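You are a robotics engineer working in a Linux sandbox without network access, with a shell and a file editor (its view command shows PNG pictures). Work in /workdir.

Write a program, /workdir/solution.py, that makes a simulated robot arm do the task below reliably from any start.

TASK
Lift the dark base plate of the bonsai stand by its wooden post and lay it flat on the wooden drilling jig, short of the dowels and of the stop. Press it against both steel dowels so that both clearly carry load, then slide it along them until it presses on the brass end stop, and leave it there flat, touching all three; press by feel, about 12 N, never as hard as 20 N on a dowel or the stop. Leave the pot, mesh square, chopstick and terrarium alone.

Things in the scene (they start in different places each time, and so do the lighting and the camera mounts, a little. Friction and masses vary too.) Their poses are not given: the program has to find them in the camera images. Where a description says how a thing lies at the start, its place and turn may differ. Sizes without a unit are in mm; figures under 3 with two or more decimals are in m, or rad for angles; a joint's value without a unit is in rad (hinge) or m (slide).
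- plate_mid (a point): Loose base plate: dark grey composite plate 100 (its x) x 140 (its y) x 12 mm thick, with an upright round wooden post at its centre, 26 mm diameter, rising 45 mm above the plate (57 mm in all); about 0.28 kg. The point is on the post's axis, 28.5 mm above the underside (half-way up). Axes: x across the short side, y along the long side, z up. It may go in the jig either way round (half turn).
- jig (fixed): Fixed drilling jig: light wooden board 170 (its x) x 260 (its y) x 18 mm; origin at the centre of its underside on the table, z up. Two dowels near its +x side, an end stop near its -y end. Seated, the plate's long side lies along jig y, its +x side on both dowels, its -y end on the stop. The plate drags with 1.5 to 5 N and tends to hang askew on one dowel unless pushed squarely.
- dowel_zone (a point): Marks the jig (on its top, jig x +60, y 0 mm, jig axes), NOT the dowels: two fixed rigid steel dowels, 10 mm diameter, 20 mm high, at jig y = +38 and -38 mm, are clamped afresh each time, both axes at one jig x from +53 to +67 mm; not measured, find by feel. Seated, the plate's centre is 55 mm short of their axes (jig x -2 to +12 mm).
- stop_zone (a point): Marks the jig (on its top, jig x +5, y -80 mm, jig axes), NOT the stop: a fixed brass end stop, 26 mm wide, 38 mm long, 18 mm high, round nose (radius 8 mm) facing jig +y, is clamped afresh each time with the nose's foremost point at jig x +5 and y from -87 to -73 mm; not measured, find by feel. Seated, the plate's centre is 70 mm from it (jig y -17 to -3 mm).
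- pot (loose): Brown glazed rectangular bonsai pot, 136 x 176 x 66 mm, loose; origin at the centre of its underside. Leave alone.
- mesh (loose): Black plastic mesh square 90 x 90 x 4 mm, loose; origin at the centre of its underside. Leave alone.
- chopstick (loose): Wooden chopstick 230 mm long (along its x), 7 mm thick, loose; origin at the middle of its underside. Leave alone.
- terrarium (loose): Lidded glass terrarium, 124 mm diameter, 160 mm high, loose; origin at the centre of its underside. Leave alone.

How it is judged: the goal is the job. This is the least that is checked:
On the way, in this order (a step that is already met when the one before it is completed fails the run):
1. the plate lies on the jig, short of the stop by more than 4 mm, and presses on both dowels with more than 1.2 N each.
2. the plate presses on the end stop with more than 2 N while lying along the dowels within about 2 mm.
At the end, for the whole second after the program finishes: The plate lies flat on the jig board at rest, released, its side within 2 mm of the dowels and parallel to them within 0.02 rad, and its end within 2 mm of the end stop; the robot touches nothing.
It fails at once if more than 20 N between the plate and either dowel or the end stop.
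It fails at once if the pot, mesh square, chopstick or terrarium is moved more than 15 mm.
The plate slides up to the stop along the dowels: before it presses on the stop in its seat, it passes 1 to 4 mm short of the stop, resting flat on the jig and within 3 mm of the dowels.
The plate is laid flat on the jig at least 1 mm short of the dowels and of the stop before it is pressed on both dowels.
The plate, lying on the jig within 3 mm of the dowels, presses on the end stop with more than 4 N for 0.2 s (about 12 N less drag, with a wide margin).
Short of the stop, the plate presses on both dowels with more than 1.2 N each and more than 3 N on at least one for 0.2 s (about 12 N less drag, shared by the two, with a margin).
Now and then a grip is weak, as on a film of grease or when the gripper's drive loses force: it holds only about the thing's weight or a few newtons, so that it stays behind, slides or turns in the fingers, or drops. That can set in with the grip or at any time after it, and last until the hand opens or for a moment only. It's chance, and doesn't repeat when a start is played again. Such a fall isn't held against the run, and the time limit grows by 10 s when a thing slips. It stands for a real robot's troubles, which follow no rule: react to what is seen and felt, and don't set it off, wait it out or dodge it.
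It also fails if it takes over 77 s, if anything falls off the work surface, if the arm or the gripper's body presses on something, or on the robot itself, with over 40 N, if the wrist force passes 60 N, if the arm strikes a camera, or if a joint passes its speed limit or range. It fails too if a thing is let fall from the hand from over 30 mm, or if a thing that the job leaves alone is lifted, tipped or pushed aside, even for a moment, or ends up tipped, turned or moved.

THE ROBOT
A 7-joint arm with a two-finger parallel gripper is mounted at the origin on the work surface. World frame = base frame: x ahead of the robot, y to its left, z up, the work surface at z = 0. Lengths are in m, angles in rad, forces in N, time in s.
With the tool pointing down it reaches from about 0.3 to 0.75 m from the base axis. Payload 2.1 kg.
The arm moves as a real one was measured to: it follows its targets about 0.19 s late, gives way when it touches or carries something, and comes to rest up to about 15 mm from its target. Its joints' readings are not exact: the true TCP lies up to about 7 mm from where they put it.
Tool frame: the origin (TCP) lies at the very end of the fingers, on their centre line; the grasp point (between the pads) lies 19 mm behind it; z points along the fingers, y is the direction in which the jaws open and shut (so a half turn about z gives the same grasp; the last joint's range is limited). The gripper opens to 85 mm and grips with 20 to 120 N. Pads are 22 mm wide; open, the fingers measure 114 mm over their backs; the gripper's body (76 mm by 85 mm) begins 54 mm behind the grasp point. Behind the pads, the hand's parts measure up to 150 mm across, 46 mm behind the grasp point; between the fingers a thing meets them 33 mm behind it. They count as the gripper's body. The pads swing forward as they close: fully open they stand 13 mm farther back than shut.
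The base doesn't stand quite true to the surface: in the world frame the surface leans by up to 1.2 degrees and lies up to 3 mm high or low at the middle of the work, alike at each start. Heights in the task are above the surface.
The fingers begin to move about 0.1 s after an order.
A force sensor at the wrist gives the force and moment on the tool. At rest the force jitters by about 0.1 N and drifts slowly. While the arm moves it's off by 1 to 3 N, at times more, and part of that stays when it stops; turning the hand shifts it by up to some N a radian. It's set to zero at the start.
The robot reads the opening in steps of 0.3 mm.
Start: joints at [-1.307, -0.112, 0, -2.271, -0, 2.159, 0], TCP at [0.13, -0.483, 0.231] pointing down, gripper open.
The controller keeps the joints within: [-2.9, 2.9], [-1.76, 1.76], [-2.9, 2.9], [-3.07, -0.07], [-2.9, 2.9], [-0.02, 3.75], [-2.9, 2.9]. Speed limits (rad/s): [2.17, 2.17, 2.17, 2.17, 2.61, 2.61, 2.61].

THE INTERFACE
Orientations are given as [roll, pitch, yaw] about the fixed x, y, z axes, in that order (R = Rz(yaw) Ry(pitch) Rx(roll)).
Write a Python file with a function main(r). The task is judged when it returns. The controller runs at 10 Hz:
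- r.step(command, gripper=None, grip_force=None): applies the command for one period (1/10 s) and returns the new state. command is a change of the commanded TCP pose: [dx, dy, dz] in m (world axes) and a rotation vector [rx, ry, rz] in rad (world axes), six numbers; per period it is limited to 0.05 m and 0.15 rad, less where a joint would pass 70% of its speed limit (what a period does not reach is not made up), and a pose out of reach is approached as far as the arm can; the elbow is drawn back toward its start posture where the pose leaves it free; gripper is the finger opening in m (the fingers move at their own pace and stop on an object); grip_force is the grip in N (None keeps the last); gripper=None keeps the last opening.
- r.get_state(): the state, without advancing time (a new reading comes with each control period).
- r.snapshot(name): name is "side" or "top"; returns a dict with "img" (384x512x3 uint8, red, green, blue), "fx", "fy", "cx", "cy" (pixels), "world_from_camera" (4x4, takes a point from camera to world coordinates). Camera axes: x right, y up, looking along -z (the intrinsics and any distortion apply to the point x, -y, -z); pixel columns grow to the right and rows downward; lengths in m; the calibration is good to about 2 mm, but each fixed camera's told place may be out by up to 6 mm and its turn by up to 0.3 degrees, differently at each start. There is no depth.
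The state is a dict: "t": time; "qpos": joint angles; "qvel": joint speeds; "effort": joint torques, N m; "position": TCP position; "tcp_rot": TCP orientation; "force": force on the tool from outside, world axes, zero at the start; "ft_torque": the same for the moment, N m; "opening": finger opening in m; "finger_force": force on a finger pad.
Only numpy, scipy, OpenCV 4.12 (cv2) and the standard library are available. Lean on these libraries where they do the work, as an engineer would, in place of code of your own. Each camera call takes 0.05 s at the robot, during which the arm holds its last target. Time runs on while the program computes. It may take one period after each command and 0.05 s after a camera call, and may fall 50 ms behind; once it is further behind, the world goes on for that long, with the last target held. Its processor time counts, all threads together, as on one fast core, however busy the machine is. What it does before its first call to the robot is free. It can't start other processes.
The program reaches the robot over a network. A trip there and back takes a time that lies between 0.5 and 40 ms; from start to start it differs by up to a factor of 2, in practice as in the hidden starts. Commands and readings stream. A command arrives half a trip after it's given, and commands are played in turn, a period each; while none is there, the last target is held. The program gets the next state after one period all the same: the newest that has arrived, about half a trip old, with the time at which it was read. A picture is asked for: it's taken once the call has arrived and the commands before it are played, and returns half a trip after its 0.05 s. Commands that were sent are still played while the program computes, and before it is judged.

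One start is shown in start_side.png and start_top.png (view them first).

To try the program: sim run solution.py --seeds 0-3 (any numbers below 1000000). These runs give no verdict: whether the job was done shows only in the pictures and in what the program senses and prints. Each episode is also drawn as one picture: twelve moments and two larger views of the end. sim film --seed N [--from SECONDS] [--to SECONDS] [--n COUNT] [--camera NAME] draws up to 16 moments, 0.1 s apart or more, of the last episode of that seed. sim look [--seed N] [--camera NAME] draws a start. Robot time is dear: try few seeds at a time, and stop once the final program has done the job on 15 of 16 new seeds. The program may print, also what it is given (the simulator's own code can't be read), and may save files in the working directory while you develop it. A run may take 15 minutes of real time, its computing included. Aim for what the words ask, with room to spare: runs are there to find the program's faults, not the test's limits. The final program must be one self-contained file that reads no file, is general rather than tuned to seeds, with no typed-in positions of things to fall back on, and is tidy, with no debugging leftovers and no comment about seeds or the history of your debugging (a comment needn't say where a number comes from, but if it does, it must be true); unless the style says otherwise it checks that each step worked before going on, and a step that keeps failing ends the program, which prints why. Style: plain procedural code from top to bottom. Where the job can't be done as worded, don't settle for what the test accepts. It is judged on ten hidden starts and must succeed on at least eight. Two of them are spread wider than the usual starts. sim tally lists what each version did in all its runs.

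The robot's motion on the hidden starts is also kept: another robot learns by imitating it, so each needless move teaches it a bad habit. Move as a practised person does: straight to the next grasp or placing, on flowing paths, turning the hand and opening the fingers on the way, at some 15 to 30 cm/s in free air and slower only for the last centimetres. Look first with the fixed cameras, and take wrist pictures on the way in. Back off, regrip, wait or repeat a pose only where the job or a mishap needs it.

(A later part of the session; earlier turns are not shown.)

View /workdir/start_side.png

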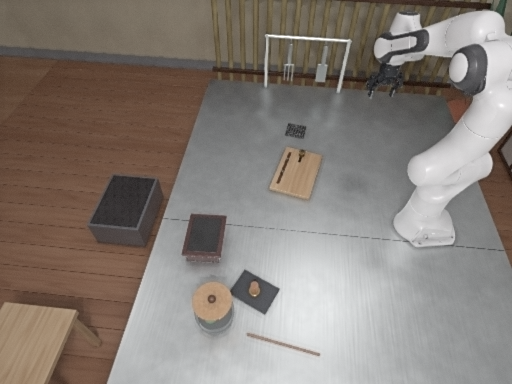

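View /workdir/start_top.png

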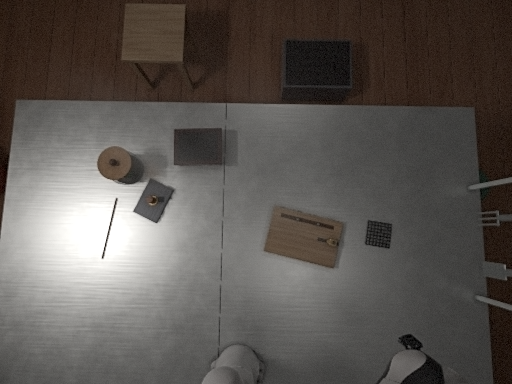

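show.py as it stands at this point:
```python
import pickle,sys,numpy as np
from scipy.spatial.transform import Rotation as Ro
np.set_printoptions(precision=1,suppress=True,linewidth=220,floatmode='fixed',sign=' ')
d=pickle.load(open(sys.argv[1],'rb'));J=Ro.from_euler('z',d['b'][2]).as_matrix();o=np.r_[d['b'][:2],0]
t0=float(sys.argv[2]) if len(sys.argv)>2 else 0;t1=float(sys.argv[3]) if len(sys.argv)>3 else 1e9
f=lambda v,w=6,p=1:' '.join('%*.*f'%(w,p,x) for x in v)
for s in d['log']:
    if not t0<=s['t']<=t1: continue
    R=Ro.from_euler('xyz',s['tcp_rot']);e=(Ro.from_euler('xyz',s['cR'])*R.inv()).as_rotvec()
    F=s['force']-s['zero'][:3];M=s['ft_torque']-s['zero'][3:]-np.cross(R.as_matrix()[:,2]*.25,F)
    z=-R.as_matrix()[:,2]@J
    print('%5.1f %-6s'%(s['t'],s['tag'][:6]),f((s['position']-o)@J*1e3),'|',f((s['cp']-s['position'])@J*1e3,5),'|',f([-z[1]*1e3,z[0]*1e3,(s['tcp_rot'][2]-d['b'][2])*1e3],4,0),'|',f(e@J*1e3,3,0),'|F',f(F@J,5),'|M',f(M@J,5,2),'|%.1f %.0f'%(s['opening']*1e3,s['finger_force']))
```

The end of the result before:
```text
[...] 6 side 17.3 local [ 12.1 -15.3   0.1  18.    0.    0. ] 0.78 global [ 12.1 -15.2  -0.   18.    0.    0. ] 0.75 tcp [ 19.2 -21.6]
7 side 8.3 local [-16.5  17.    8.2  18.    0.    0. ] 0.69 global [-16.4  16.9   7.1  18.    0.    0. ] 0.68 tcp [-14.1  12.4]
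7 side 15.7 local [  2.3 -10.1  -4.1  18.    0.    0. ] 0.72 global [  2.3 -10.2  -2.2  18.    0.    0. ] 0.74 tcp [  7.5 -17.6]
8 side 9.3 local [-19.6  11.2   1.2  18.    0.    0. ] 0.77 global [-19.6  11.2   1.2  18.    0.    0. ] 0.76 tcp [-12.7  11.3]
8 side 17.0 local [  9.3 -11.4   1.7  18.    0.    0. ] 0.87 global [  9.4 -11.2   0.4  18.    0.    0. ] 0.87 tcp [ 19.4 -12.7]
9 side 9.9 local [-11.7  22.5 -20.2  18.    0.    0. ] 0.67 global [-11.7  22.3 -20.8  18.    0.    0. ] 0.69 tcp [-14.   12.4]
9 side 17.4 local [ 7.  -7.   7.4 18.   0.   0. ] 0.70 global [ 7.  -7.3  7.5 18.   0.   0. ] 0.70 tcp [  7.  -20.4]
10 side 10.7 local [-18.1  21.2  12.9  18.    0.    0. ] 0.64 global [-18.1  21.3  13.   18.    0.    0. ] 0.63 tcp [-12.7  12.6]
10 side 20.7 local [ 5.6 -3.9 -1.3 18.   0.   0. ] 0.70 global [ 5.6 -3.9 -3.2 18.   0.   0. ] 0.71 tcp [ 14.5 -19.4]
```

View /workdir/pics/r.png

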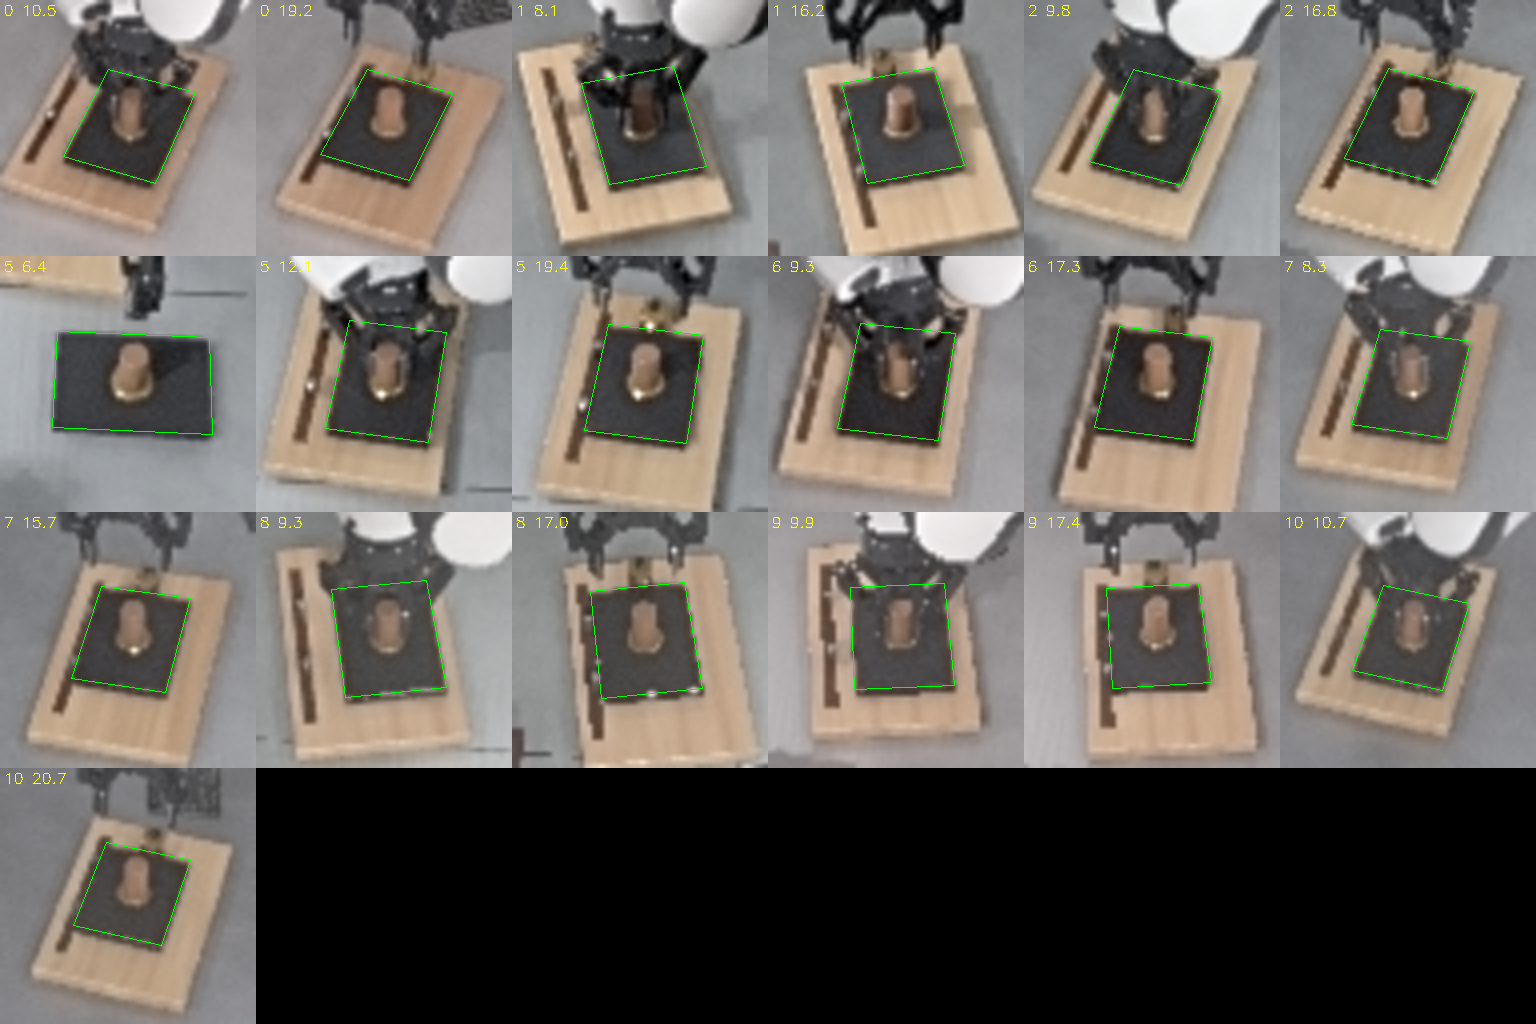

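```bash
cd /workdir; sed -i 's/\*\.25,F/*.26,F/' show.py; python3 show.py logs/s10.pkl 5.6 7.2;  python3 show.py logs/s10.pkl 10 19.6
```

```bash
cd /workdir; python3 show.py logs/s5.pkl 4.6 9.2;  python3 show.py logs/s5.pkl 11.5 18.4
```

```text
  5.6 grip_p  -74.6  603.0   24.2 |  -5.7  -0.4   0.5 |  -13   -4  992 |  16   0   6 |F   1.0  -0.8  -0.0 |M  0.13  0.20  0.02 |64.1 0
  5.7 grip_p  -75.1  603.4   23.4 |  -5.9  -0.9   1.9 |  -11   -4  991 |  16  -0   5 |F   1.3  -0.8   0.0 |M  0.14  0.27  0.03 |64.1 0
  5.8 grip_p  -75.6  603.8   22.8 |  -6.1  -1.5   3.3 |  -10   -3  990 |  15  -1   5 |F   1.1  -1.1   0.0 |M  0.21  0.22  0.02 |64.1 0
  5.9 grip_p  -75.9  604.0   22.5 |  -6.2  -2.1   4.5 |   -8   -2  989 |  15  -1   5 |F   1.3  -0.6  -0.1 |M  0.10  0.26  0.03 |53.3 0
  6.0 grip_p  -76.0  604.0   22.9 |  -6.2  -2.0   4.2 |   -7   -2  989 |  14  -1   6 |F   0.0   0.6   2.6 |M -0.04  0.13 -0.06 |38.3 0
  6.1 grip_p  -75.4  603.5   24.2 |  -6.8  -1.5   2.9 |   -7   -3  988 |  13   0   7 |F   0.6  -1.1   2.4 |M -0.26 -0.35  0.00 |24.2 80
  6.2 grip_p  -76.1  603.3   24.2 |  -6.0  -1.3   2.8 |   -7   -2  988 |  13  -1   7 |F  -0.5  -0.8   4.3 |M -0.21 -0.32  0.00 |24.2 79
  6.3 lay_on  -76.0  603.2   24.4 |  -6.1  -1.2   6.0 |   -7   -4  988 |  14   1   7 |F   0.3  -0.2   1.9 |M -0.11 -0.05  0.00 |24.2 79
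  6.4 lay_on  -76.1  603.1   24.6 |  -6.0  -1.1  13.8 |   -7   -3  988 |  14   0   7 |F   0.1  -0.1   0.8 |M -0.03 -0.13  0.01 |24.2 79
  6.5 lay_on  -76.4  603.3   25.2 |  -5.8  -1.3  26.1 |   -6   -2  988 |  13  -1   7 |F  -0.1   0.1  -1.0 |M -0.04 -0.03  0.01 |24.2 78
  6.6 lay_on  -76.0  604.5   28.6 |  -6.1  -2.5  40.9 |   -1   -4  988 |   8   1   7 |F  -0.1   0.2  -1.9 |M -0.11  0.02  0.00 |24.2 79
  6.7 lay_on  -74.1  606.6   37.9 |  -8.0  -5.3  55.7 |    6  -10  988 |   0   7   8 |F   0.5   0.3  -1.8 |M -0.04  0.07 -0.00 |24.2 79
  6.8 lay_on  -73.2  606.8   53.9 |  -8.0 -19.9  64.2 |    7  -12  988 |  -2  10  21 |F  -0.6   0.3  -1.5 |M -0.04 -0.15 -0.01 |24.2 79
  6.9 lay_on  -72.0  604.2   76.8 |  -7.3 -44.1  51.9 |    5  -12  993 |  -1  11  42 |F  -0.1   1.2  -0.7 |M -0.18  0.03 -0.01 |24.2 79
  7.0 lay_on  -68.7  594.9  101.4 |  -8.8 -62.5  30.3 |    4  -17 1009 |  -2  17  53 |F   0.3   2.9   0.6 |M -0.45  0.11 -0.01 |24.2 79
  7.1 lay_on  -64.6  574.7  119.1 | -11.5 -71.0  14.7 |    4  -22 1031 |  -3  24  57 |F   0.2   2.0   1.5 |M -0.28  0.11 -0.00 |24.2 79
 10.0 lay_on  -15.7   14.4   43.4 |   8.0  -3.7   2.1 |   -0   10 1583 |  11 -25  -0 |F   0.2   0.5  -1.0 |M -0.19 -0.02 -0.00 |24.2 79
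 10.1 lay_on  -15.5   13.7   42.7 |   7.3  -3.3   1.7 |    1    8 1582 |   9 -25   1 |F   0.2   0.6  -0.4 |M -0.22 -0.02 -0.00 |24.2 79
 10.2 lay_on  -15.2   13.1   42.5 |   6.5  -2.9   0.4 |    2    6 1580 |   8 -23   1 |F   0.2   0.3  -0.3 |M -0.15  0.00 -0.00 |24.2 79
 10.3 lay_on  -14.8   12.8   42.1 |   5.5  -2.6  -1.0 |    3    4 1579 |   6 -22   2 |F   0.3   0.5  -0.3 |M -0.20  0.03 -0.00 |24.2 79
 10.4 lay_on  -14.5   12.6   41.2 |   4.5  -2.4  -2.3 |    4    2 1578 |   4 -21   2 |F   0.3   0.6   0.4 |M -0.24  0.05 -0.00 |24.2 79
 10.5 lay_on  -13.8   12.6   40.3 |   3.0  -2.3  -3.8 |    4   -0 1578 |   3 -19   2 |F   0.2   0.5   0.6 |M -0.22  0.02 -0.01 |24.2 78
 10.6 lay_on  -13.3   12.7   39.2 |   1.6  -2.3  -5.4 |    4   -2 1578 |   2 -16   2 |F  -1.5   0.9   5.6 |M -0.19 -0.22 -0.00 |24.2 79
 10.8 press_  -12.2   12.4   39.0 |   2.5  -2.0  -5.4 |    5   -7 1577 |  -7  -7   2 |F  -0.8   0.2   4.5 |M  0.01 -0.08  0.01 |24.2 78
 10.9 press_  -12.1   12.4   38.9 |   4.4  -2.0  -6.6 |    5   -7 1577 | -13  -2   0 |F  -0.9  -0.3   4.8 |M -0.01 -0.10 -0.01 |24.2 78
 11.0 press_  -12.1   12.4   38.9 |   7.4  -2.0  -7.6 |    4   -7 1578 | -16  -1  -2 |F  -0.7  -0.4   5.3 |M  0.01 -0.13 -0.05 |24.2 79
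 11.1 press_  -11.7   12.4   38.9 |  10.0  -2.0  -8.3 |    2   -6 1580 | -16  -2  -5 |F  -1.6  -0.4   5.9 |M  0.11 -0.21 -0.00 |24.2 79
 11.2 press_  -10.1   12.6   38.9 |  10.4  -2.2  -8.6 |   -1   -7 1580 | -14  -4  -8 |F  -1.3  -0.4   5.7 |M  0.13 -0.13  0.00 |24.2 79
 11.3 press_   -7.6   13.0   38.9 |   9.9  -2.6  -9.1 |   -3   -8 1579 | -10  -3  -9 |F  -1.2  -0.5   5.9 |M  0.17 -0.13 -0.01 |24.2 79
 11.4 press_   -5.1   13.3   38.8 |   9.4  -2.9  -9.3 |   -4  -10 1578 |  -7  -0  -9 |F  -1.5  -0.2   6.3 |M  0.10 -0.17 -0.00 |24.2 79
 11.5 press_   -2.6   13.6   38.8 |   8.9  -3.1  -9.5 |   -5  -12 1577 |  -5   3 -10 |F  -1.1  -0.2   6.6 |M  0.11  0.14 -0.00 |24.2 79
 11.6 press_   -0.2   13.7   38.8 |   8.5  -3.3  -9.5 |   -6  -15 1576 |  -2   8 -10 |F  -1.2  -0.3   7.5 |M  0.16  0.29  0.01 |24.2 79
 11.7 press_    2.2   13.7   38.8 |   8.1  -3.2  -9.3 |   -6  -17 1575 |   0  14 -10 |F  -2.1  -0.1   8.1 |M  0.12  0.27  0.01 |24.2 79
 11.8 press_    4.8   13.5   38.8 |   7.5  -3.1  -9.0 |   -6  -19 1574 |   2  21 -10 |F  -2.0   0.3   8.6 |M  0.03  0.43  0.01 |24.2 79
 11.9 press_    7.0   13.4   38.8 |   7.3  -3.0  -8.7 |   -5  -19 1573 |   3  26  -9 |F  -2.0  -0.1   7.3 |M  0.07  0.19 -0.01 |24.2 79
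 12.0 press_    9.5   13.2   38.9 |   6.8  -2.8  -8.5 |   -4  -17 1572 |   3  29  -9 |F  -1.4  -0.2   6.6 |M  0.05  0.09  0.00 |24.2 79
 12.1 press_   10.0   13.2   38.9 |   8.2  -2.8  -8.6 |   -1   -9 1572 |   1  24  -8 |F  -4.7   0.4   8.8 |M -0.02 -0.15  0.02 |24.2 80
 12.2 press_   10.1   13.1   39.2 |  10.1  -2.7  -8.5 |    0   -3 1571 |  -1  13  -8 |F  -4.9   0.1   8.1 |M  0.03 -0.09  0.02 |24.2 80
 12.3 press_   10.3   13.1   39.5 |  13.0  -2.7  -8.4 |    1    2 1571 |  -3  -0  -8 |F  -6.6   0.2   8.9 |M  0.04 -0.15  0.02 |24.2 80
 12.4 press_   10.4   13.1   39.5 |  15.9  -2.7  -8.1 |    2    3 1570 |  -5 -10  -5 |F  -7.9   0.4   9.6 |M  0.01 -0.16  0.04 |24.2 80
 12.5 press_   10.4   13.1   39.5 |  18.3  -2.7  -7.5 |    2    3 1571 |  -6 -18  -1 |F  -9.1   0.5  10.5 |M  0.02 -0.13 -0.01 |24.2 80
 12.6 press_   10.5   13.1   39.5 |  20.0  -2.7  -6.9 |    2    3 1571 |  -8 -25   1 |F  -9.9   0.4  10.8 |M  0.03 -0.09 -0.03 |24.2 80
 12.7 press_   10.5   13.1   39.5 |  21.3  -2.7  -6.3 |    3    3 1572 |  -9 -30   3 |F -10.6   0.6  10.9 |M  0.00 -0.08 -0.04 |24.2 80
 12.8 press_   10.5   13.1   39.5 |  22.1  -2.7  -5.7 |    3    3 1573 | -10 -34   6 |F -11.6   0.8  11.8 |M -0.02 -0.09 -0.05 |24.2 80
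 12.9 press_   10.5   13.1   39.5 |  22.3  -2.7  -5.1 |    3    3 1574 | -10 -36   8 |F -12.0   0.8  12.4 |M  0.01 -0.10 -0.05 |24.2 80
 13.0 press_   10.5   13.1   39.5 |  22.3  -2.7  -4.5 |    3    3 1575 | -11 -38  10 |F -12.3   0.8  12.6 |M  0.04 -0.09 -0.07 |24.2 80
 13.1 press_   10.5   13.1   39.5 |  22.2  -2.7  -3.9 |    3    3 1576 | -11 -40  12 |F -12.2   0.7  11.9 |M  0.02 -0.14 -0.09 |24.2 80
 13.2 press_   10.5   13.1   39.5 |  22.0  -2.7  -3.3 |    3    3 1578 | -11 -41  14 |F -11.8   0.8  11.8 |M  0.01 -0.10 -0.11 |24.2 80
 13.3 press_   10.5   13.1   39.5 |  22.1  -2.7  -2.7 |    3    3 1579 | -11 -41  15 |F -11.6   0.6  11.4 |M  0.02 -0.13 -0.08 |24.2 80
 13.4 press_   10.6   13.1   39.5 |  22.3  -2.7  -2.1 |    2    3 1580 | -11 -42  16 |F -11.3   0.5  11.0 |M  0.07 -0.08 -0.08 |24.2 80
 13.5 press_   10.6   13.1   39.6 |  22.7  -2.7  -1.5 |    2    3 1581 | -11 -43  18 |F -11.1   0.6  10.6 |M  0.06 -0.06 -0.08 |24.2 80
 13.6 press_   10.6   13.1   39.6 |  23.2  -2.7  -1.0 |    2    3 1582 | -10 -43  20 |F -11.3   0.3  10.3 |M  0.08 -0.06 -0.07 |24.2 80
 13.7 press_   10.6   13.1   39.6 |  23.6  -2.7  -0.4 |    2    3 1583 | -10 -44  22 |F -11.6   0.7  10.0 |M  0.08 -0.06 -0.06 |24.2 80
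 13.8 press_   10.7   13.1   39.6 |  23.9  -2.6   0.2 |    2    3 1584 | -10 -45  23 |F -11.8   0.4   9.9 |M  0.05 -0.04 -0.08 |24.2 80
 13.9 press_   10.7   13.1   39.6 |  23.9  -2.6   0.8 |    2    3 1585 |  -9 -45  25 |F -11.7   0.5   9.8 |M  0.02  0.01 -0.07 |24.2 80
 14.0 press_   10.7   13.0   39.6 |  24.1  -2.6   1.4 |    1    3 1586 |  -9 -45  28 |F -11.7   0.3   9.5 |M  0.05 -0.05 -0.07 |24.2 80
 14.1 press_   10.7   13.0   39.7 |  24.3  -2.6   1.9 |    1    3 1587 |  -9 -46  29 |F -11.9   0.3   9.5 |M  0.08 -0.01 -0.08 |24.2 80
 14.2 press_   10.7   13.0   39.7 |  24.3  -2.6   2.4 |    1    3 1589 |  -9 -46  30 |F -11.9   0.0   8.8 |M  0.07 -0.04 -0.11 |24.2 80
 14.3 press_   10.7   13.0   39.7 |  24.4  -2.6   2.8 |    2    3 1592 |  -9 -46  30 |F -11.8   0.3   8.7 |M  0.05 -0.02 -0.09 |24.2 80
 14.4 press_   10.7   13.0   39.7 |  24.5  -2.6   3.2 |    2    3 1595 |  -9 -46  31 |F -11.9   0.6   8.5 |M  0.04 -0.04 -0.08 |24.2 80
 14.5 press_   10.8   13.0   39.7 |  24.6  -2.6   3.6 |    2    3 1597 |  -9 -46  31 |F -12.0   0.2   8.4 |M  0.02 -0.00 -0.10 |24.2 80
 14.6 press_   10.8   13.0   39.7 |  24.6  -2.6   3.9 |    2    3 1600 |  -9 -47  31 |F -11.8   0.2   8.2 |M  0.03  0.05 -0.11 |24.2 80
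 14.7 press_   10.8   13.0   39.7 |  24.7  -2.6   4.2 |    2    3 1603 |  -9 -47  31 |F -11.9   0.4   7.9 |M -0.01 -0.00 -0.12 |24.2 80
 14.8 press_   10.8   13.0   39.7 |  24.7  -2.6   4.5 |    2    3 1606 |  -9 -47  30 |F -12.0   0.4   7.6 |M  0.00 -0.04 -0.09 |24.2 80
 14.9 press_   10.8   13.0   39.7 |  24.7  -2.5   4.6 |    2    3 1608 |  -9 -47  30 |F -11.6   0.5   7.7 |M  0.07  0.07 -0.11 |24.2 80
 15.0 press_   10.8   13.0   39.7 |  25.0  -2.5   4.9 |    2    3 1610 |  -9 -47  30 |F -11.7   0.3   7.5 |M  0.01  0.03 -0.13 |24.2 80
 15.1 press_   10.8   13.0   39.7 |  25.1  -2.5   5.0 |    2    3 1613 |  -9 -47  30 |F -11.5   0.4   7.6 |M -0.01  0.11 -0.13 |24.2 80
 15.2 press_   10.8   12.9   39.7 |  25.4  -2.5   5.2 |    2    3 1615 |  -9 -47  30 |F -12.0   0.3   7.4 |M  0.01  0.06 -0.12 |24.2 80
 15.3 slide_   10.8   12.9   39.7 |  24.4  -5.0   5.4 |    2    3 1617 | -10 -47  27 |F -11.9   0.6   7.1 |M -0.02  0.01 -0.09 |24.2 80
 15.4 slide_   10.8   12.8   39.7 |  23.4  -7.4   5.5 |    2    3 1619 | -12 -46  26 |F -11.4   1.3   7.2 |M  0.00  0.10 -0.10 |24.2 80
 15.5 slide_   10.7   12.7   39.7 |  22.5  -9.8   5.6 |    2    3 1621 | -15 -45  24 |F -11.4   2.3   7.0 |M -0.01  0.04 -0.10 |24.2 80
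 15.6 slide_   10.7   12.6   39.7 |  21.5 -12.2   5.7 |    2    3 1622 | -18 -44  23 |F -10.9   3.0   6.8 |M  0.02  0.05 -0.09 |24.2 80
 15.7 slide_   10.6   12.4   39.7 |  20.6 -14.5   5.8 |    2    3 1622 | -21 -43  22 |F  -9.5   3.0   5.6 |M  0.04  0.01 -0.10 |24.2 80
 15.8 slide_   10.5   11.2   39.8 |  19.7 -15.8   5.1 |    0    3 1624 | -22 -42  21 |F  -4.4   1.2   0.1 |M  0.05  0.28 -0.07 |24.2 79
 15.9 slide_   10.5    8.7   39.9 |  20.7 -14.8   3.1 |   -2    3 1625 | -21 -41  20 |F  -4.7   1.0   0.5 |M  0.11  0.20 -0.03 |24.2 79
 16.0 slide_   10.6    6.2   39.8 |  21.7 -13.8   1.1 |   -4    3 1625 | -17 -41  20 |F  -6.1   1.4   2.8 |M  0.16  0.12 -0.03 |24.2 79
 16.1 slide_   10.6    4.6   39.8 |  22.7 -13.6  -0.8 |   -4    2 1626 | -14 -42  20 |F  -7.2   2.2   4.2 |M  0.09  0.13 -0.02 |24.2 79
 16.2 slide_   10.5    3.3   39.7 |  23.2 -13.8  -2.2 |   -4    2 1626 | -12 -42  19 |F  -8.2   2.6   5.5 |M  0.15  0.09 -0.05 |24.2 80
 16.3 slide_   10.5    1.9   39.7 |  23.1 -14.0  -2.7 |   -4    2 1627 | -11 -42  18 |F  -8.6   3.2   6.3 |M  0.06  0.09 -0.04 |24.2 80
 16.4 slide_   10.5    0.5   39.6 |  22.8 -14.1  -2.8 |   -4    1 1628 | -11 -41  17 |F  -8.7   3.4   6.7 |M  0.03  0.06 -0.06 |24.2 80
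 16.5 slide_   10.5   -1.1   39.6 |  22.4 -14.0  -2.7 |   -5    1 1628 | -10 -40  16 |F  -8.3   3.4   6.6 |M  0.02  0.11 -0.05 |24.2 80
 16.6 slide_   10.4   -2.7   39.6 |  22.2 -13.9  -2.7 |   -5    1 1628 | -10 -39  16 |F  -8.2   3.1   6.5 |M  0.09  0.09 -0.04 |24.2 80
 16.7 slide_   10.4   -4.4   39.5 |  22.1 -13.7  -2.6 |   -5    0 1628 |  -9 -38  15 |F  -8.4   3.1   6.9 |M  0.08  0.02 -0.02 |24.2 80
 16.8 slide_   10.4   -6.1   39.5 |  21.8 -13.5  -2.5 |   -5   -0 1628 |  -8 -37  14 |F  -8.3   3.5   6.7 |M -0.02  0.07 -0.01 |24.2 80
 16.9 slide_   10.4   -7.7   39.5 |  21.7 -13.4  -2.5 |   -5   -1 1628 |  -8 -36  13 |F  -8.4   2.9   6.5 |M  0.12  0.04  0.01 |24.2 80
 17.0 slide_   10.4   -9.3   39.4 |  21.4 -13.3  -2.5 |   -5   -1 1627 |  -7 -35  13 |F  -8.2   2.8   6.4 |M  0.17  0.13  0.02 |24.2 80
 17.1 slide_   10.4  -10.9   39.4 |  21.3 -13.2  -2.5 |   -6   -1 1627 |  -6 -34  12 |F  -8.3   3.2   6.6 |M  0.08  0.10  0.02 |24.2 80
 17.2 slide_   10.4  -12.4   39.4 |  21.2 -13.1  -2.4 |   -6   -2 1627 |  -6 -32  12 |F  -8.6   3.2   6.8 |M  0.08  0.06  0.02 |24.2 80
 17.3 slide_   10.3  -14.0   39.3 |  20.8 -13.1  -2.3 |   -6   -2 1626 |  -5 -31  11 |F  -9.1   3.3   6.7 |M  0.07 -0.04  0.04 |24.2 80
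 17.4 slide_   10.4  -14.7   39.3 |  20.2 -13.9  -2.2 |   -5   -3 1626 |  -5 -30  10 |F  -9.9   5.1   7.6 |M  0.12  0.03  0.00 |24.2 80
 17.5 slide_   10.4  -14.7   39.3 |  19.2 -15.4  -2.0 |   -5   -3 1626 |  -7 -28   8 |F  -9.7   5.1   7.7 |M  0.07  0.12  0.02 |24.2 80
 17.6 slide_   10.4  -14.8   39.3 |  18.2 -17.8  -1.8 |   -5   -3 1626 | -10 -26   8 |F  -9.6   5.7   7.8 |M  0.08  0.07  0.03 |24.2 80
 17.7 slide_   10.3  -14.8   39.3 |  17.3 -20.3  -1.6 |   -5   -3 1626 | -13 -25   8 |F  -9.2   6.7   7.6 |M  0.04  0.06  0.03 |24.2 80
 17.8 slide_   10.3  -14.9   39.3 |  16.6 -22.7  -1.4 |   -5   -3 1625 | -17 -23   8 |F  -8.8   7.5   7.6 |M  0.03  0.07  0.03 |24.2 80
 17.9 slide_   10.3  -15.0   39.3 |  16.1 -25.1  -1.2 |   -5   -3 1625 | -20 -22   9 |F  -7.7   8.2   6.7 |M  0.10  0.10  0.00 |24.2 80
 18.0 slide_   10.3  -15.0   39.3 |  16.3 -27.4  -1.2 |   -5   -3 1625 | -24 -21   9 |F  -7.7   8.7   6.8 |M  0.03  0.09 -0.00 |24.2 80
 18.1 slide_   10.3  -15.0   39.3 |  16.5 -29.3  -1.1 |   -5   -3 1625 | -27 -21   9 |F  -7.9   9.3   6.7 |M  0.03  0.09  0.00 |24.2 80
 18.2 slide_   10.3  -15.6   39.2 |  16.5 -30.3  -1.0 |   -5   -3 1624 | -30 -21  10 |F  -8.0   8.6   6.6 |M  0.09  0.12  0.01 |24.2 80
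 18.3 slide_   10.3  -16.6   39.1 |  16.5 -30.8  -0.9 |   -5   -3 1623 | -32 -20   8 |F  -8.2   9.0   6.7 |M  0.04  0.07  0.02 |24.2 80
 18.4 slide_   10.4  -17.7   39.0 |  16.3 -31.3  -0.8 |   -6   -3 1622 | -33 -20   5 |F  -8.1   9.2   6.7 |M -0.02  0.10  0.02 |24.2 80
 18.5 slide_   10.4  -18.8   38.9 |  16.2 -31.7  -0.6 |   -6   -3 1622 | -33 -20   2 |F  -8.1   8.8   6.5 |M  0.10  0.09  0.03 |24.2 81
 18.6 slide_   10.4  -19.8   38.9 |  16.2 -32.2  -0.6 |   -7   -2 1620 | -33 -20   0 |F  -8.0  12.0   7.3 |M  0.18 -0.02  0.04 |24.2 81
 18.7 slide_   10.4  -19.8   38.9 |  16.2 -32.1  -0.5 |   -6   -2 1620 | -33 -21  -4 |F  -8.3  10.9   6.7 |M  0.06 -0.01  0.02 |24.2 81
 18.8 slide_   10.4  -19.8   38.9 |  16.0 -32.8  -0.4 |   -6   -1 1620 | -34 -22  -4 |F  -8.6  10.9   6.6 |M  0.05 -0.10  0.03 |24.2 81
 18.9 slide_   10.4  -19.8   38.9 |  15.7 -33.5  -0.4 |   -6   -1 1620 | -36 -22  -4 |F  -8.4  10.8   6.7 |M  0.10 -0.03  0.03 |24.2 81
 19.0 slide_   10.4  -19.8   38.9 |  15.4 -34.1  -0.4 |   -6   -1 1620 | -37 -22  -4 |F  -8.4  11.2   6.7 |M  0.08 -0.05  0.04 |24.2 81
 19.1 let_go   10.4  -19.8   38.9 |  11.6 -25.6  -0.3 |   -6   -1 1620 | -28 -17  -3 |F  -8.2  11.3   6.8 |M  0.10 -0.03  0.04 |24.2 81
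 19.2 let_go   10.3  -19.7   38.9 |   7.0 -15.5  -0.1 |   -6   -1 1620 | -17 -10  -2 |F  -7.1   9.5   5.9 |M  0.08 -0.07  0.01 |24.2 81
 19.3 let_go   10.3  -19.5   38.8 |   3.2  -7.1  -0.0 |   -6   -1 1621 |  -8  -5  -1 |F  -6.2   6.1   5.1 |M  0.03 -0.11 -0.01 |24.2 81
 19.4 let_go   10.2  -19.3   38.7 |   1.0  -2.2   0.2 |   -5   -0 1621 |  -2  -2  -1 |F  -4.9   3.2   5.8 |M  0.01 -0.08 -0.02 |24.2 81
 19.5 let_go   10.2  -19.2   38.7 |   1.0  -2.4   0.2 |   -5   -0 1621 |  -3  -2  -1 |F  -4.8   1.6   6.6 |M  0.02 -0.12 -0.02 |24.2 81
 19.6 let_go   10.1  -19.1   38.5 |   1.1  -2.4   0.4 |   -5   -0 1621 |  -3  -2  -1 |F  -0.1  -0.0   3.4 |M  0.05  0.04 -0.01 |35.0 0
```

```text
  4.6 grip_p  -86.4  219.9   29.8 |  -1.7  -0.9  -5.5 |    5   14  100 |  -4 -17  -5 |F  -0.2  -1.0  -0.3 |M  0.11 -0.07  0.05 |64.1 0
  4.7 grip_p  -86.5  219.3   27.6 |  -2.2  -0.9  -3.3 |    4   13  100 |  -3 -17  -5 |F  -0.3  -0.8   0.1 |M  0.07 -0.11  0.04 |64.1 0
  4.8 grip_p  -86.5  218.6   26.6 |  -2.7  -0.8  -2.5 |    2   11  101 |  -2 -16  -5 |F  -0.7  -1.1   0.0 |M  0.13 -0.22  0.05 |52.0 0
  4.9 grip_p  -86.5  218.2   25.9 |  -2.8  -0.3  -1.8 |   -0    8  102 |   0 -14  -6 |F  -0.3  -0.1   2.8 |M  0.02 -0.06  0.00 |37.0 0
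  5.0 grip_p  -86.0  217.8   25.9 |  -3.2   0.0  -1.8 |   -2    6  102 |   2 -11  -7 |F   1.5   0.8   1.8 |M -0.12  0.11 -0.04 |24.2 78
  5.1 grip_p  -85.8  217.7   25.8 |  -3.4   0.2  -1.7 |   -4    4  104 |   4 -10  -8 |F  -0.7  -0.6   7.1 |M  0.33  0.21  0.03 |24.2 79
  5.2 lay_on  -85.5  217.8   25.8 |  -3.7   0.1   1.6 |   -5    2  105 |   5  -8  -9 |F  -1.4  -0.8   7.1 |M  0.45  0.01  0.03 |24.2 79
  5.3 lay_on  -85.4  217.8   25.7 |  -3.9   0.1   9.8 |   -7    0  105 |   7  -6 -10 |F   0.4   0.0   3.0 |M  0.19  0.02  0.00 |25.5 11
  5.4 lay_on  -85.2  218.1   26.3 |  -4.2  -0.3  22.1 |   -6   -0  102 |   6  -5  -6 |F  -0.3  -0.5   1.1 |M  0.13 -0.03  0.01 |25.5 10
  5.5 lay_on  -83.4  219.5   30.2 |  -6.1  -1.7  36.7 |   -0   -5   94 |   1  -0   1 |F   0.1  -0.3   0.9 |M  0.07  0.08  0.00 |25.5 9
  5.6 lay_on  -82.0  220.2   39.5 |  -8.0  -3.1  51.6 |    3   -8   91 |  -3   3   8 |F  -0.6  -0.3   0.7 |M  0.05 -0.12 -0.00 |25.5 6
  5.7 lay_on  -81.4  219.7   55.8 |  -6.5 -12.2  60.2 |    2   -7   91 |  -2   4  74 |F  -0.3   1.2   0.6 |M -0.20 -0.01 -0.03 |24.9 9
  5.8 lay_on  -80.3  217.0   79.0 |  -4.3 -22.7  46.5 |   -2   -6  118 |   1   4 140 |F  -0.5   0.4   3.7 |M -0.04 -0.05 -0.02 |10.5 0
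  5.9 let_go  -77.2  209.8  103.7 |  -7.4 -15.6  21.8 |   -5  -12  179 |   4  10  79 |F  -1.3   0.0   3.6 |M  0.02 -0.28  0.03 |0.0 0
  6.0 let_go  -73.5  201.8  121.4 | -11.1  -7.5   4.0 |   -5  -21  221 |   3  19  38 |F   1.1  -1.6   4.5 |M  0.32  0.30  0.02 |12.1 0
  6.1 let_go  -72.0  197.2  128.4 | -12.6  -2.9  -2.9 |   -4  -27  238 |   3  25  21 |F  -0.0  -0.6   3.9 |M  0.08  0.07  0.01 |27.1 0
  6.2 let_go  -73.1  195.2  127.9 | -11.5  -1.0  -2.4 |   -5  -26  245 |   4  23  13 |F  -0.2  -0.4   2.6 |M  0.08  0.02  0.00 |42.2 0
  6.3 let_go  -75.2  194.3  126.0 |  -9.4   0.0  -0.6 |   -7  -22  249 |   6  19   9 |F  -0.1  -0.6   2.6 |M  0.15  0.07  0.01 |56.9 0
  6.6 grip_p  -76.8  194.6  125.0 |  -8.5   1.3  -0.7 |   -9  -19  252 |   8  18  -1 |F  -0.0  -0.4   2.8 |M  0.09  0.06  0.00 |64.1 0
  6.7 grip_p  -77.0  195.0  125.0 | -10.1   5.8  -3.9 |   -8  -19  251 |   9  22 -23 |F   0.0  -0.8   3.0 |M  0.18  0.05  0.00 |64.1 0
  6.8 grip_p  -78.2  196.4  124.6 | -12.2  12.4  -9.1 |   -6  -17  249 |   9  26 -59 |F   0.1  -0.8   3.0 |M  0.16  0.06  0.02 |64.1 0
  6.9 grip_p  -80.9  200.0  123.0 | -13.5  18.9 -16.5 |   -4  -12  231 |   9  29 -90 |F   0.3  -1.0   3.0 |M  0.18  0.07  0.02 |64.1 0
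  7.0 grip_p  -86.1  206.4  118.5 |  -8.5  14.7 -27.6 |   -4   -2  199 |  10  20 -67 |F   0.8  -0.6   3.3 |M  0.13  0.19 -0.01 |64.1 0
  7.1 grip_p  -91.6  213.5  110.5 |  -2.0   8.1 -34.0 |   -5    8  173 |  11  10 -44 |F  -1.0  -0.8   3.6 |M  0.23 -0.20  0.01 |64.1 0
  7.2 grip_p  -93.7  219.1   98.6 |   1.2   3.8 -35.1 |   -1   12  159 |   8   5 -34 |F  -0.4  -0.0   3.7 |M  0.07 -0.08  0.01 |64.1 0
  7.3 grip_p  -93.7  221.3   84.1 |   2.8   2.1 -32.7 |    3   15  148 |   4   0 -27 |F  -0.4   0.2   3.5 |M -0.02 -0.10  0.01 |64.1 0
  7.4 grip_p  -93.2  221.5   69.3 |   3.6   1.9 -28.2 |    7   19  138 |  -0  -5 -21 |F  -0.3  -0.7   3.2 |M  0.18 -0.11 -0.00 |64.1 0
  7.5 grip_p  -92.8  220.9   55.7 |   4.6   2.4 -22.7 |   10   21  131 |  -4  -9 -15 |F  -0.0  -0.1   2.8 |M  0.00 -0.05 -0.00 |64.1 0
  7.6 grip_p  -92.7  220.3   44.4 |   5.8   3.1 -17.1 |   11   23  126 |  -7 -13 -10 |F  -0.1  -1.2   2.2 |M  0.27 -0.04 -0.01 |64.1 0
  7.7 grip_p  -92.4  220.0   35.8 |   6.7   3.6 -12.1 |   11   23  123 |  -7 -16  -7 |F  -0.1  -0.5   2.4 |M  0.07 -0.03  0.00 |64.1 0
  7.8 grip_p  -91.5  220.2   30.0 |   7.0   3.7  -8.0 |   10   23  121 |  -8 -17  -6 |F  -0.3  -0.5   2.2 |M  0.09 -0.11 -0.01 |64.1 0
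  7.9 grip_p  -90.2  220.7   26.6 |   6.7   3.4  -3.9 |    9   21  121 |  -7 -18  -5 |F   0.4  -0.4   2.5 |M  0.06  0.08  0.01 |64.1 0
  8.0 grip_p  -88.9  221.3   25.2 |   6.0   2.9  -1.8 |    8   20  121 |  -7 -19  -5 |F   0.1   0.0   2.6 |M -0.04 -0.01 -0.00 |64.1 0
  8.1 grip_p  -87.5  221.9   25.4 |   5.0   2.3  -1.6 |    7   17  121 |  -7 -19  -4 |F   0.1  -0.6   2.6 |M  0.14  0.01  0.01 |64.1 0
  8.2 grip_p  -86.3  222.4   26.0 |   3.9   1.7  -1.9 |    7   15  122 |  -7 -18  -4 |F  -0.2  -0.4   2.6 |M  0.09 -0.07  0.01 |52.0 0
  8.3 grip_p  -85.6  222.6   26.4 |   3.3   1.5  -2.3 |    6   13  122 |  -6 -16  -5 |F   0.1   0.1   2.9 |M -0.02  0.01 -0.00 |37.0 0
  8.4 grip_p  -84.9  222.5   26.8 |   2.6   1.5  -2.7 |    5   11  122 |  -6 -14  -5 |F   0.6   1.0   1.5 |M  0.04 -0.01 -0.02 |24.2 78
  8.5 grip_p  -84.7  222.7   26.7 |   2.4   1.4  -2.6 |    5   10  123 |  -5 -13  -6 |F  -0.9  -0.2   5.3 |M -0.12  0.01 -0.03 |24.2 79
  8.6 lay_on  -84.7  222.7   26.7 |   2.3   1.4   0.6 |    4   10  123 |  -5 -13  -6 |F  -0.9  -0.2   5.1 |M -0.07  0.04 -0.01 |24.2 79
  8.7 lay_on  -84.6  222.7   26.8 |   2.2   1.3   8.5 |    3   10  124 |  -4 -12  -6 |F  -0.3  -0.2   3.0 |M  0.05  0.11 -0.01 |24.2 79
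  8.8 lay_on  -84.3  222.9   27.0 |   1.9   1.2  21.1 |    3    9  124 |  -4 -12  -7 |F  -0.4  -0.1   0.5 |M  0.01  0.00 -0.00 |24.2 79
  8.9 lay_on  -82.7  223.6   29.0 |   0.2   0.4  37.2 |    5    5  124 |  -5  -7  -7 |F  -0.2   0.1  -0.9 |M -0.03 -0.01 -0.00 |24.2 79
  9.0 lay_on  -80.5  224.3   36.4 |  -2.3  -0.7  54.0 |    5    1  124 |  -5  -3  -6 |F  -0.6   0.2  -1.4 |M -0.05 -0.14 -0.00 |24.2 79
  9.1 lay_on  -78.7  224.2   51.5 |  -2.4  -9.6  65.1 |    0    1  124 |  -1  -3  54 |F  -0.8   0.7  -0.7 |M -0.15 -0.16 -0.01 |24.2 79
 11.5 lay_on  -18.0   13.3   54.2 |   9.2   1.6  -4.3 |  -13   11 1578 |  19 -15   4 |F   1.1  -0.7  -0.3 |M  0.11  0.11  0.04 |24.2 79
 11.6 lay_on  -17.3   13.4   49.5 |   8.4   1.5  -1.0 |  -13   11 1577 |  19 -17   3 |F   1.4  -0.6   0.3 |M  0.07  0.17  0.03 |24.2 79
 11.7 lay_on  -16.6   13.3   47.0 |   7.6   1.4   0.2 |  -13   11 1577 |  19 -17   2 |F   0.7  -0.9   1.0 |M  0.19  0.02  0.03 |24.2 79
 11.8 lay_on  -15.6   13.3   46.7 |   6.3   1.4  -0.9 |  -12    8 1576 |  19 -16   2 |F   0.5  -1.2   1.7 |M  0.16  0.00  0.01 |24.2 79
 11.9 lay_on  -15.0   13.2   46.7 |   5.2   1.4  -2.7 |  -12    6 1576 |  19 -14   1 |F   0.7  -1.2   1.4 |M  0.18  0.06  0.02 |24.2 79
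 12.0 lay_on  -14.5   13.2   46.4 |   4.0   1.4  -4.6 |  -11    4 1576 |  18 -13   1 |F   0.5  -1.0   2.8 |M  0.04  0.05 -0.00 |24.2 79
 12.2 press_  -13.4   13.2   46.1 |   4.9   1.4  -6.2 |  -10    0 1575 |  13 -11   0 |F  -0.8  -0.3   4.1 |M -0.12 -0.09 -0.05 |24.2 79
 12.3 press_  -12.8   13.3   45.9 |   6.3   1.3  -7.5 |  -10   -2 1575 |   9  -8  -1 |F  -0.9  -0.2   4.4 |M -0.21 -0.11 -0.05 |24.2 79
 12.4 press_  -12.1   13.4   45.5 |   7.6   1.2  -8.4 |  -10   -4 1575 |   6  -6  -2 |F  -1.4  -0.4   6.0 |M -0.25 -0.17 -0.06 |24.2 79
 12.5 press_  -11.1   13.5   45.5 |   8.6   1.1  -8.7 |  -10   -6 1575 |   3  -5  -3 |F  -1.4  -0.1   5.6 |M -0.32 -0.18 -0.08 |24.2 79
 12.6 press_   -9.3   13.6   45.4 |   8.9   0.9  -9.1 |  -10   -7 1576 |  -0  -4  -4 |F  -1.6  -0.3   5.9 |M -0.29 -0.19 -0.08 |24.2 79
 12.7 press_   -7.1   13.8   45.3 |   8.7   0.8  -9.3 |  -10   -9 1576 |  -3  -2  -5 |F  -1.7  -0.6   6.2 |M -0.24 -0.22 -0.08 |24.2 79
 12.8 press_   -4.7   14.0   45.2 |   8.2   0.6  -9.4 |  -10  -11 1576 |  -6   1  -6 |F  -1.6  -0.4   6.8 |M -0.29 -0.15 -0.09 |24.2 79
 12.9 press_   -2.2   14.3   45.1 |   7.7   0.3  -9.3 |  -10  -13 1575 |  -9   5  -6 |F  -1.9  -0.3   6.6 |M -0.34 -0.19 -0.09 |24.2 79
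 13.0 press_    0.3   14.4   45.0 |   7.2   0.2  -9.2 |  -12  -15 1573 | -11   9  -5 |F  -2.1  -0.2   7.0 |M -0.38 -0.06 -0.09 |24.2 79
 13.1 press_    2.7   14.4   44.8 |   6.8   0.2  -8.9 |  -14  -17 1572 | -12  13  -5 |F  -1.6  -0.1   7.4 |M -0.43  0.22 -0.09 |24.2 79
 13.2 press_    3.0   14.5   44.5 |   8.5   0.1  -8.4 |  -16  -15 1573 | -11  15  -6 |F  -5.5  -0.5   9.4 |M -0.44 -0.06 -0.04 |24.2 80
 13.3 press_    3.1   14.5   44.6 |  11.4   0.1  -8.0 |  -19  -13 1573 | -10  11  -6 |F  -5.9  -0.4   8.9 |M -0.39 -0.11 -0.03 |24.2 80
 13.4 press_    3.3   14.4   44.7 |  14.2   0.2  -7.7 |  -20  -10 1573 |  -8   3  -5 |F  -7.2  -0.5   9.3 |M -0.33 -0.13 -0.01 |24.2 80
 13.5 press_    3.5   14.3   44.9 |  16.9   0.3  -7.4 |  -22   -6 1574 |  -6  -6  -3 |F  -8.5  -0.6   9.6 |M -0.32 -0.09  0.04 |24.2 80
 13.6 press_    3.6   14.3   45.0 |  18.9   0.3  -6.9 |  -22   -4 1575 |  -4 -14  -0 |F  -9.7  -0.7  10.0 |M -0.30 -0.09  0.03 |24.2 80
 13.7 press_    3.6   14.3   45.1 |  20.2   0.3  -6.4 |  -23   -4 1575 |  -3 -20   3 |F -10.1  -1.0  10.2 |M -0.26 -0.05  0.00 |24.2 80
 13.8 press_    3.7   14.3   45.1 |  21.3   0.3  -5.8 |  -23   -4 1576 |  -1 -25   6 |F -10.3  -1.1  10.1 |M -0.28 -0.07 -0.02 |24.2 80
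 13.9 press_    3.7   14.2   45.1 |  22.3   0.3  -5.2 |  -23   -4 1577 |  -0 -29   9 |F -10.7  -1.0   9.9 |M -0.29 -0.07 -0.03 |24.2 80
 14.0 press_    3.7   14.2   45.1 |  23.1   0.3  -4.6 |  -23   -4 1577 |   0 -32  12 |F -11.0  -1.1  10.1 |M -0.27 -0.02 -0.05 |24.2 80
 14.1 press_    3.7   14.2   45.1 |  23.7   0.3  -4.0 |  -23   -4 1578 |   1 -35  14 |F -11.6  -1.1  10.5 |M -0.26 -0.03 -0.06 |24.2 80
 14.2 press_    3.8   14.2   45.1 |  23.9   0.3  -3.4 |  -23   -4 1578 |   1 -37  17 |F -12.2  -1.1  11.0 |M -0.27 -0.06 -0.07 |24.2 80
 14.3 press_    3.8   14.2   45.1 |  23.8   0.3  -2.8 |  -23   -4 1579 |   1 -38  19 |F -12.3  -1.2  11.1 |M -0.26 -0.01 -0.09 |24.2 80
 14.4 press_    3.8   14.2   45.1 |  23.6   0.4  -2.2 |  -23   -4 1579 |   1 -39  21 |F -12.5  -1.1  11.6 |M -0.28 -0.02 -0.13 |24.2 80
 14.5 press_    3.8   14.2   45.1 |  23.3   0.4  -1.6 |  -23   -4 1580 |   1 -39  22 |F -12.7  -1.2  12.1 |M -0.25 -0.03 -0.15 |24.2 80
 14.6 press_    3.8   14.2   45.1 |  22.9   0.4  -1.0 |  -23   -4 1581 |   2 -40  24 |F -12.6  -1.1  12.0 |M -0.26 -0.02 -0.17 |24.2 80
 14.7 slide_    3.8   14.2   45.1 |  21.9  -2.1  -0.4 |  -23   -4 1581 |   1 -39  23 |F -12.7  -1.0  11.6 |M -0.27 -0.05 -0.18 |24.2 80
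 14.8 slide_    3.8   14.2   45.1 |  20.9  -4.6   0.2 |  -23   -4 1581 |  -2 -38  23 |F -12.5  -0.1  11.3 |M -0.25 -0.00 -0.17 |24.2 80
 14.9 slide_    3.8   14.1   45.1 |  19.9  -7.0   0.8 |  -23   -4 1581 |  -4 -37  23 |F -12.7   0.9  10.9 |M -0.26 -0.02 -0.16 |24.2 80
 15.0 slide_    3.8   14.0   45.1 |  18.9  -9.4   1.4 |  -23   -4 1582 |  -7 -36  23 |F -12.8   2.0  10.6 |M -0.27 -0.01 -0.19 |24.2 80
 15.1 slide_    3.8   13.9   45.2 |  17.9 -11.8   1.9 |  -24   -4 1583 |  -9 -35  22 |F -12.9   3.1  10.3 |M -0.29  0.02 -0.21 |24.2 80
 15.2 slide_    3.9   13.8   45.2 |  16.8 -14.3   2.5 |  -24   -5 1584 | -12 -33  21 |F -13.2   3.9  10.3 |M -0.24  0.00 -0.24 |24.2 80
 15.3 slide_    3.8   13.5   45.2 |  15.9 -16.4   3.1 |  -25   -5 1585 | -14 -31  19 |F -12.6   4.1   9.6 |M -0.20 -0.00 -0.28 |24.2 80
 15.4 slide_    3.8   12.3   45.2 |  14.9 -17.7   3.7 |  -27   -5 1585 | -15 -30  19 |F -11.8   4.0   8.8 |M -0.17  0.04 -0.29 |24.2 80
 15.5 slide_    3.8   10.3   45.2 |  13.9 -17.2   4.1 |  -29   -4 1585 | -13 -28  17 |F -11.5   4.1   8.4 |M -0.18 -0.01 -0.24 |24.2 80
 15.6 slide_    3.8    7.9   45.2 |  12.9 -16.3   4.5 |  -30   -4 1584 | -10 -27  16 |F -10.8   3.6   7.8 |M -0.08  0.02 -0.20 |24.2 79
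 15.7 slide_    3.8    5.7   45.2 |  11.9 -15.6   4.7 |  -31   -4 1581 |  -7 -26  16 |F -10.0   3.1   7.4 |M -0.01  0.07 -0.11 |24.2 79
 15.8 slide_    3.7    3.6   45.2 |  11.0 -15.0   4.9 |  -31   -4 1580 |  -5 -24  16 |F  -9.4   3.1   7.1 |M -0.06  0.08 -0.07 |24.2 79
 15.9 slide_    3.7    1.2   45.1 |  10.2 -14.1   5.0 |  -31   -4 1580 |  -3 -23  15 |F  -9.1   3.1   6.9 |M -0.09  0.04 -0.07 |24.2 79
 16.0 slide_    3.7   -1.3   45.1 |   9.5 -13.1   5.1 |  -31   -3 1580 |  -1 -22  14 |F  -8.9   2.6   6.7 |M  0.01 -0.02 -0.05 |24.2 79
 16.1 slide_    3.6   -3.7   45.1 |   9.1 -12.2   5.1 |  -31   -3 1580 |   1 -22  13 |F  -8.0   2.7   6.6 |M -0.06  0.11 -0.05 |24.2 79
 16.2 slide_    3.6   -6.1   45.1 |   9.1 -11.3   5.1 |  -31   -3 1580 |   3 -21  12 |F  -8.0   2.5   6.0 |M -0.03  0.03 -0.03 |24.2 79
 16.3 slide_    3.6   -8.3   45.1 |   9.0 -10.7   4.9 |  -31   -3 1580 |   4 -21  10 |F  -8.0   2.6   6.4 |M -0.06  0.07 -0.03 |24.2 79
 16.4 slide_    3.6  -10.3   45.1 |   9.1 -10.1   4.8 |  -31   -3 1579 |   6 -21   9 |F  -8.1   2.7   6.6 |M -0.07  0.05 -0.01 |24.2 79
 16.5 slide_    3.6  -10.6   45.1 |   9.0 -11.3   4.8 |  -30   -3 1579 |   6 -21   7 |F  -7.3   4.1   6.2 |M -0.04  0.10 -0.05 |24.2 79
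 16.6 slide_    3.6  -10.7   45.1 |   9.4 -13.7   4.6 |  -30   -3 1579 |   3 -21   7 |F  -7.5   4.9   6.2 |M -0.06  0.10 -0.05 |24.2 79
 16.7 slide_    3.6  -10.7   45.1 |   9.7 -16.2   4.4 |  -30   -3 1579 |  -0 -22   7 |F  -7.7   5.8   6.5 |M -0.04  0.10 -0.07 |24.2 79
 16.8 slide_    3.6  -10.8   45.2 |   9.9 -18.6   4.4 |  -29   -3 1579 |  -4 -22   7 |F  -8.0   6.7   6.8 |M -0.06  0.11 -0.06 |24.2 79
 16.9 slide_    3.6  -10.8   45.2 |   9.9 -21.1   4.4 |  -29   -3 1579 |  -8 -22   7 |F  -8.2   7.5   6.8 |M -0.06  0.13 -0.05 |24.2 79
 17.0 slide_    3.6  -10.9   45.2 |   9.8 -23.5   4.5 |  -29   -3 1579 | -12 -22   7 |F  -8.4   8.3   7.0 |M -0.06  0.14 -0.04 |24.2 79
 17.1 slide_    3.6  -10.9   45.2 |   9.5 -25.7   4.5 |  -29   -3 1579 | -16 -22   7 |F  -8.8   8.9   7.3 |M -0.02  0.11 -0.04 |24.2 79
 17.2 slide_    3.6  -11.0   45.3 |   9.0 -27.5   4.6 |  -29   -3 1579 | -19 -21   8 |F  -8.5   9.6   7.0 |M -0.01  0.15 -0.05 |24.2 79
 17.3 slide_    3.6  -11.1   45.3 |   8.7 -28.9   4.7 |  -29   -3 1579 | -22 -21   8 |F  -8.4  10.1   6.9 |M  0.01  0.10 -0.03 |24.2 79
 17.4 slide_    3.6  -11.1   45.3 |   8.5 -30.0   4.7 |  -29   -3 1579 | -25 -20   8 |F  -8.3  10.5   6.8 |M  0.02  0.11 -0.03 |24.2 79
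 17.5 slide_    3.6  -11.2   45.4 |   8.3 -30.8   4.7 |  -30   -3 1579 | -27 -20   7 |F  -8.2  10.8   6.6 |M  0.10  0.13 -0.08 |24.2 79
 17.6 slide_    3.6  -11.2   45.4 |   8.2 -31.5   4.7 |  -30   -3 1580 | -28 -20   6 |F  -8.1  11.7   6.7 |M  0.10  0.13 -0.12 |24.2 79
 17.7 slide_    3.6  -11.3   45.5 |   8.1 -31.6   4.7 |  -31   -3 1581 | -29 -19   5 |F  -8.2  12.3   6.6 |M  0.15  0.12 -0.16 |24.2 79
 17.8 slide_    3.6  -11.3   45.5 |   8.0 -31.4   4.7 |  -31   -3 1582 | -29 -19   5 |F  -8.1  12.5   6.5 |M  0.12  0.12 -0.18 |24.2 79
 17.9 let_go    3.6  -11.3   45.5 |   6.0 -23.6   3.6 |  -31   -3 1582 | -21 -14   3 |F  -7.9  11.6   6.5 |M  0.17  0.12 -0.21 |24.2 79
 18.0 let_go    3.5  -11.1   45.4 |   3.7 -14.3   2.2 |  -31   -3 1583 | -13  -9   1 |F  -6.1   8.6   4.9 |M  0.09  0.07 -0.21 |24.2 79
 18.1 let_go    3.4  -10.8   45.3 |   1.8  -6.7   1.1 |  -31   -3 1583 |  -6  -4  -0 |F  -3.9   4.9   3.7 |M  0.05  0.06 -0.16 |24.2 79
 18.2 let_go    3.3  -10.6   45.2 |   0.8  -2.3   0.5 |  -31   -3 1584 |  -1  -2  -1 |F  -2.5   1.8   2.6 |M  0.02  0.00 -0.12 |24.2 79
 18.3 let_go    3.2  -10.5   45.2 |   0.8  -2.4   0.5 |  -31   -2 1584 |  -2  -2  -2 |F  -1.8   0.3   1.9 |M -0.02 -0.01 -0.08 |24.2 79
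 18.4 let_go    3.2  -10.8   45.1 |   0.8  -2.1   0.6 |  -31   -2 1583 |  -2  -2  -1 |F  -0.1  -0.2   2.9 |M  0.11  0.03  0.01 |36.3 0
```

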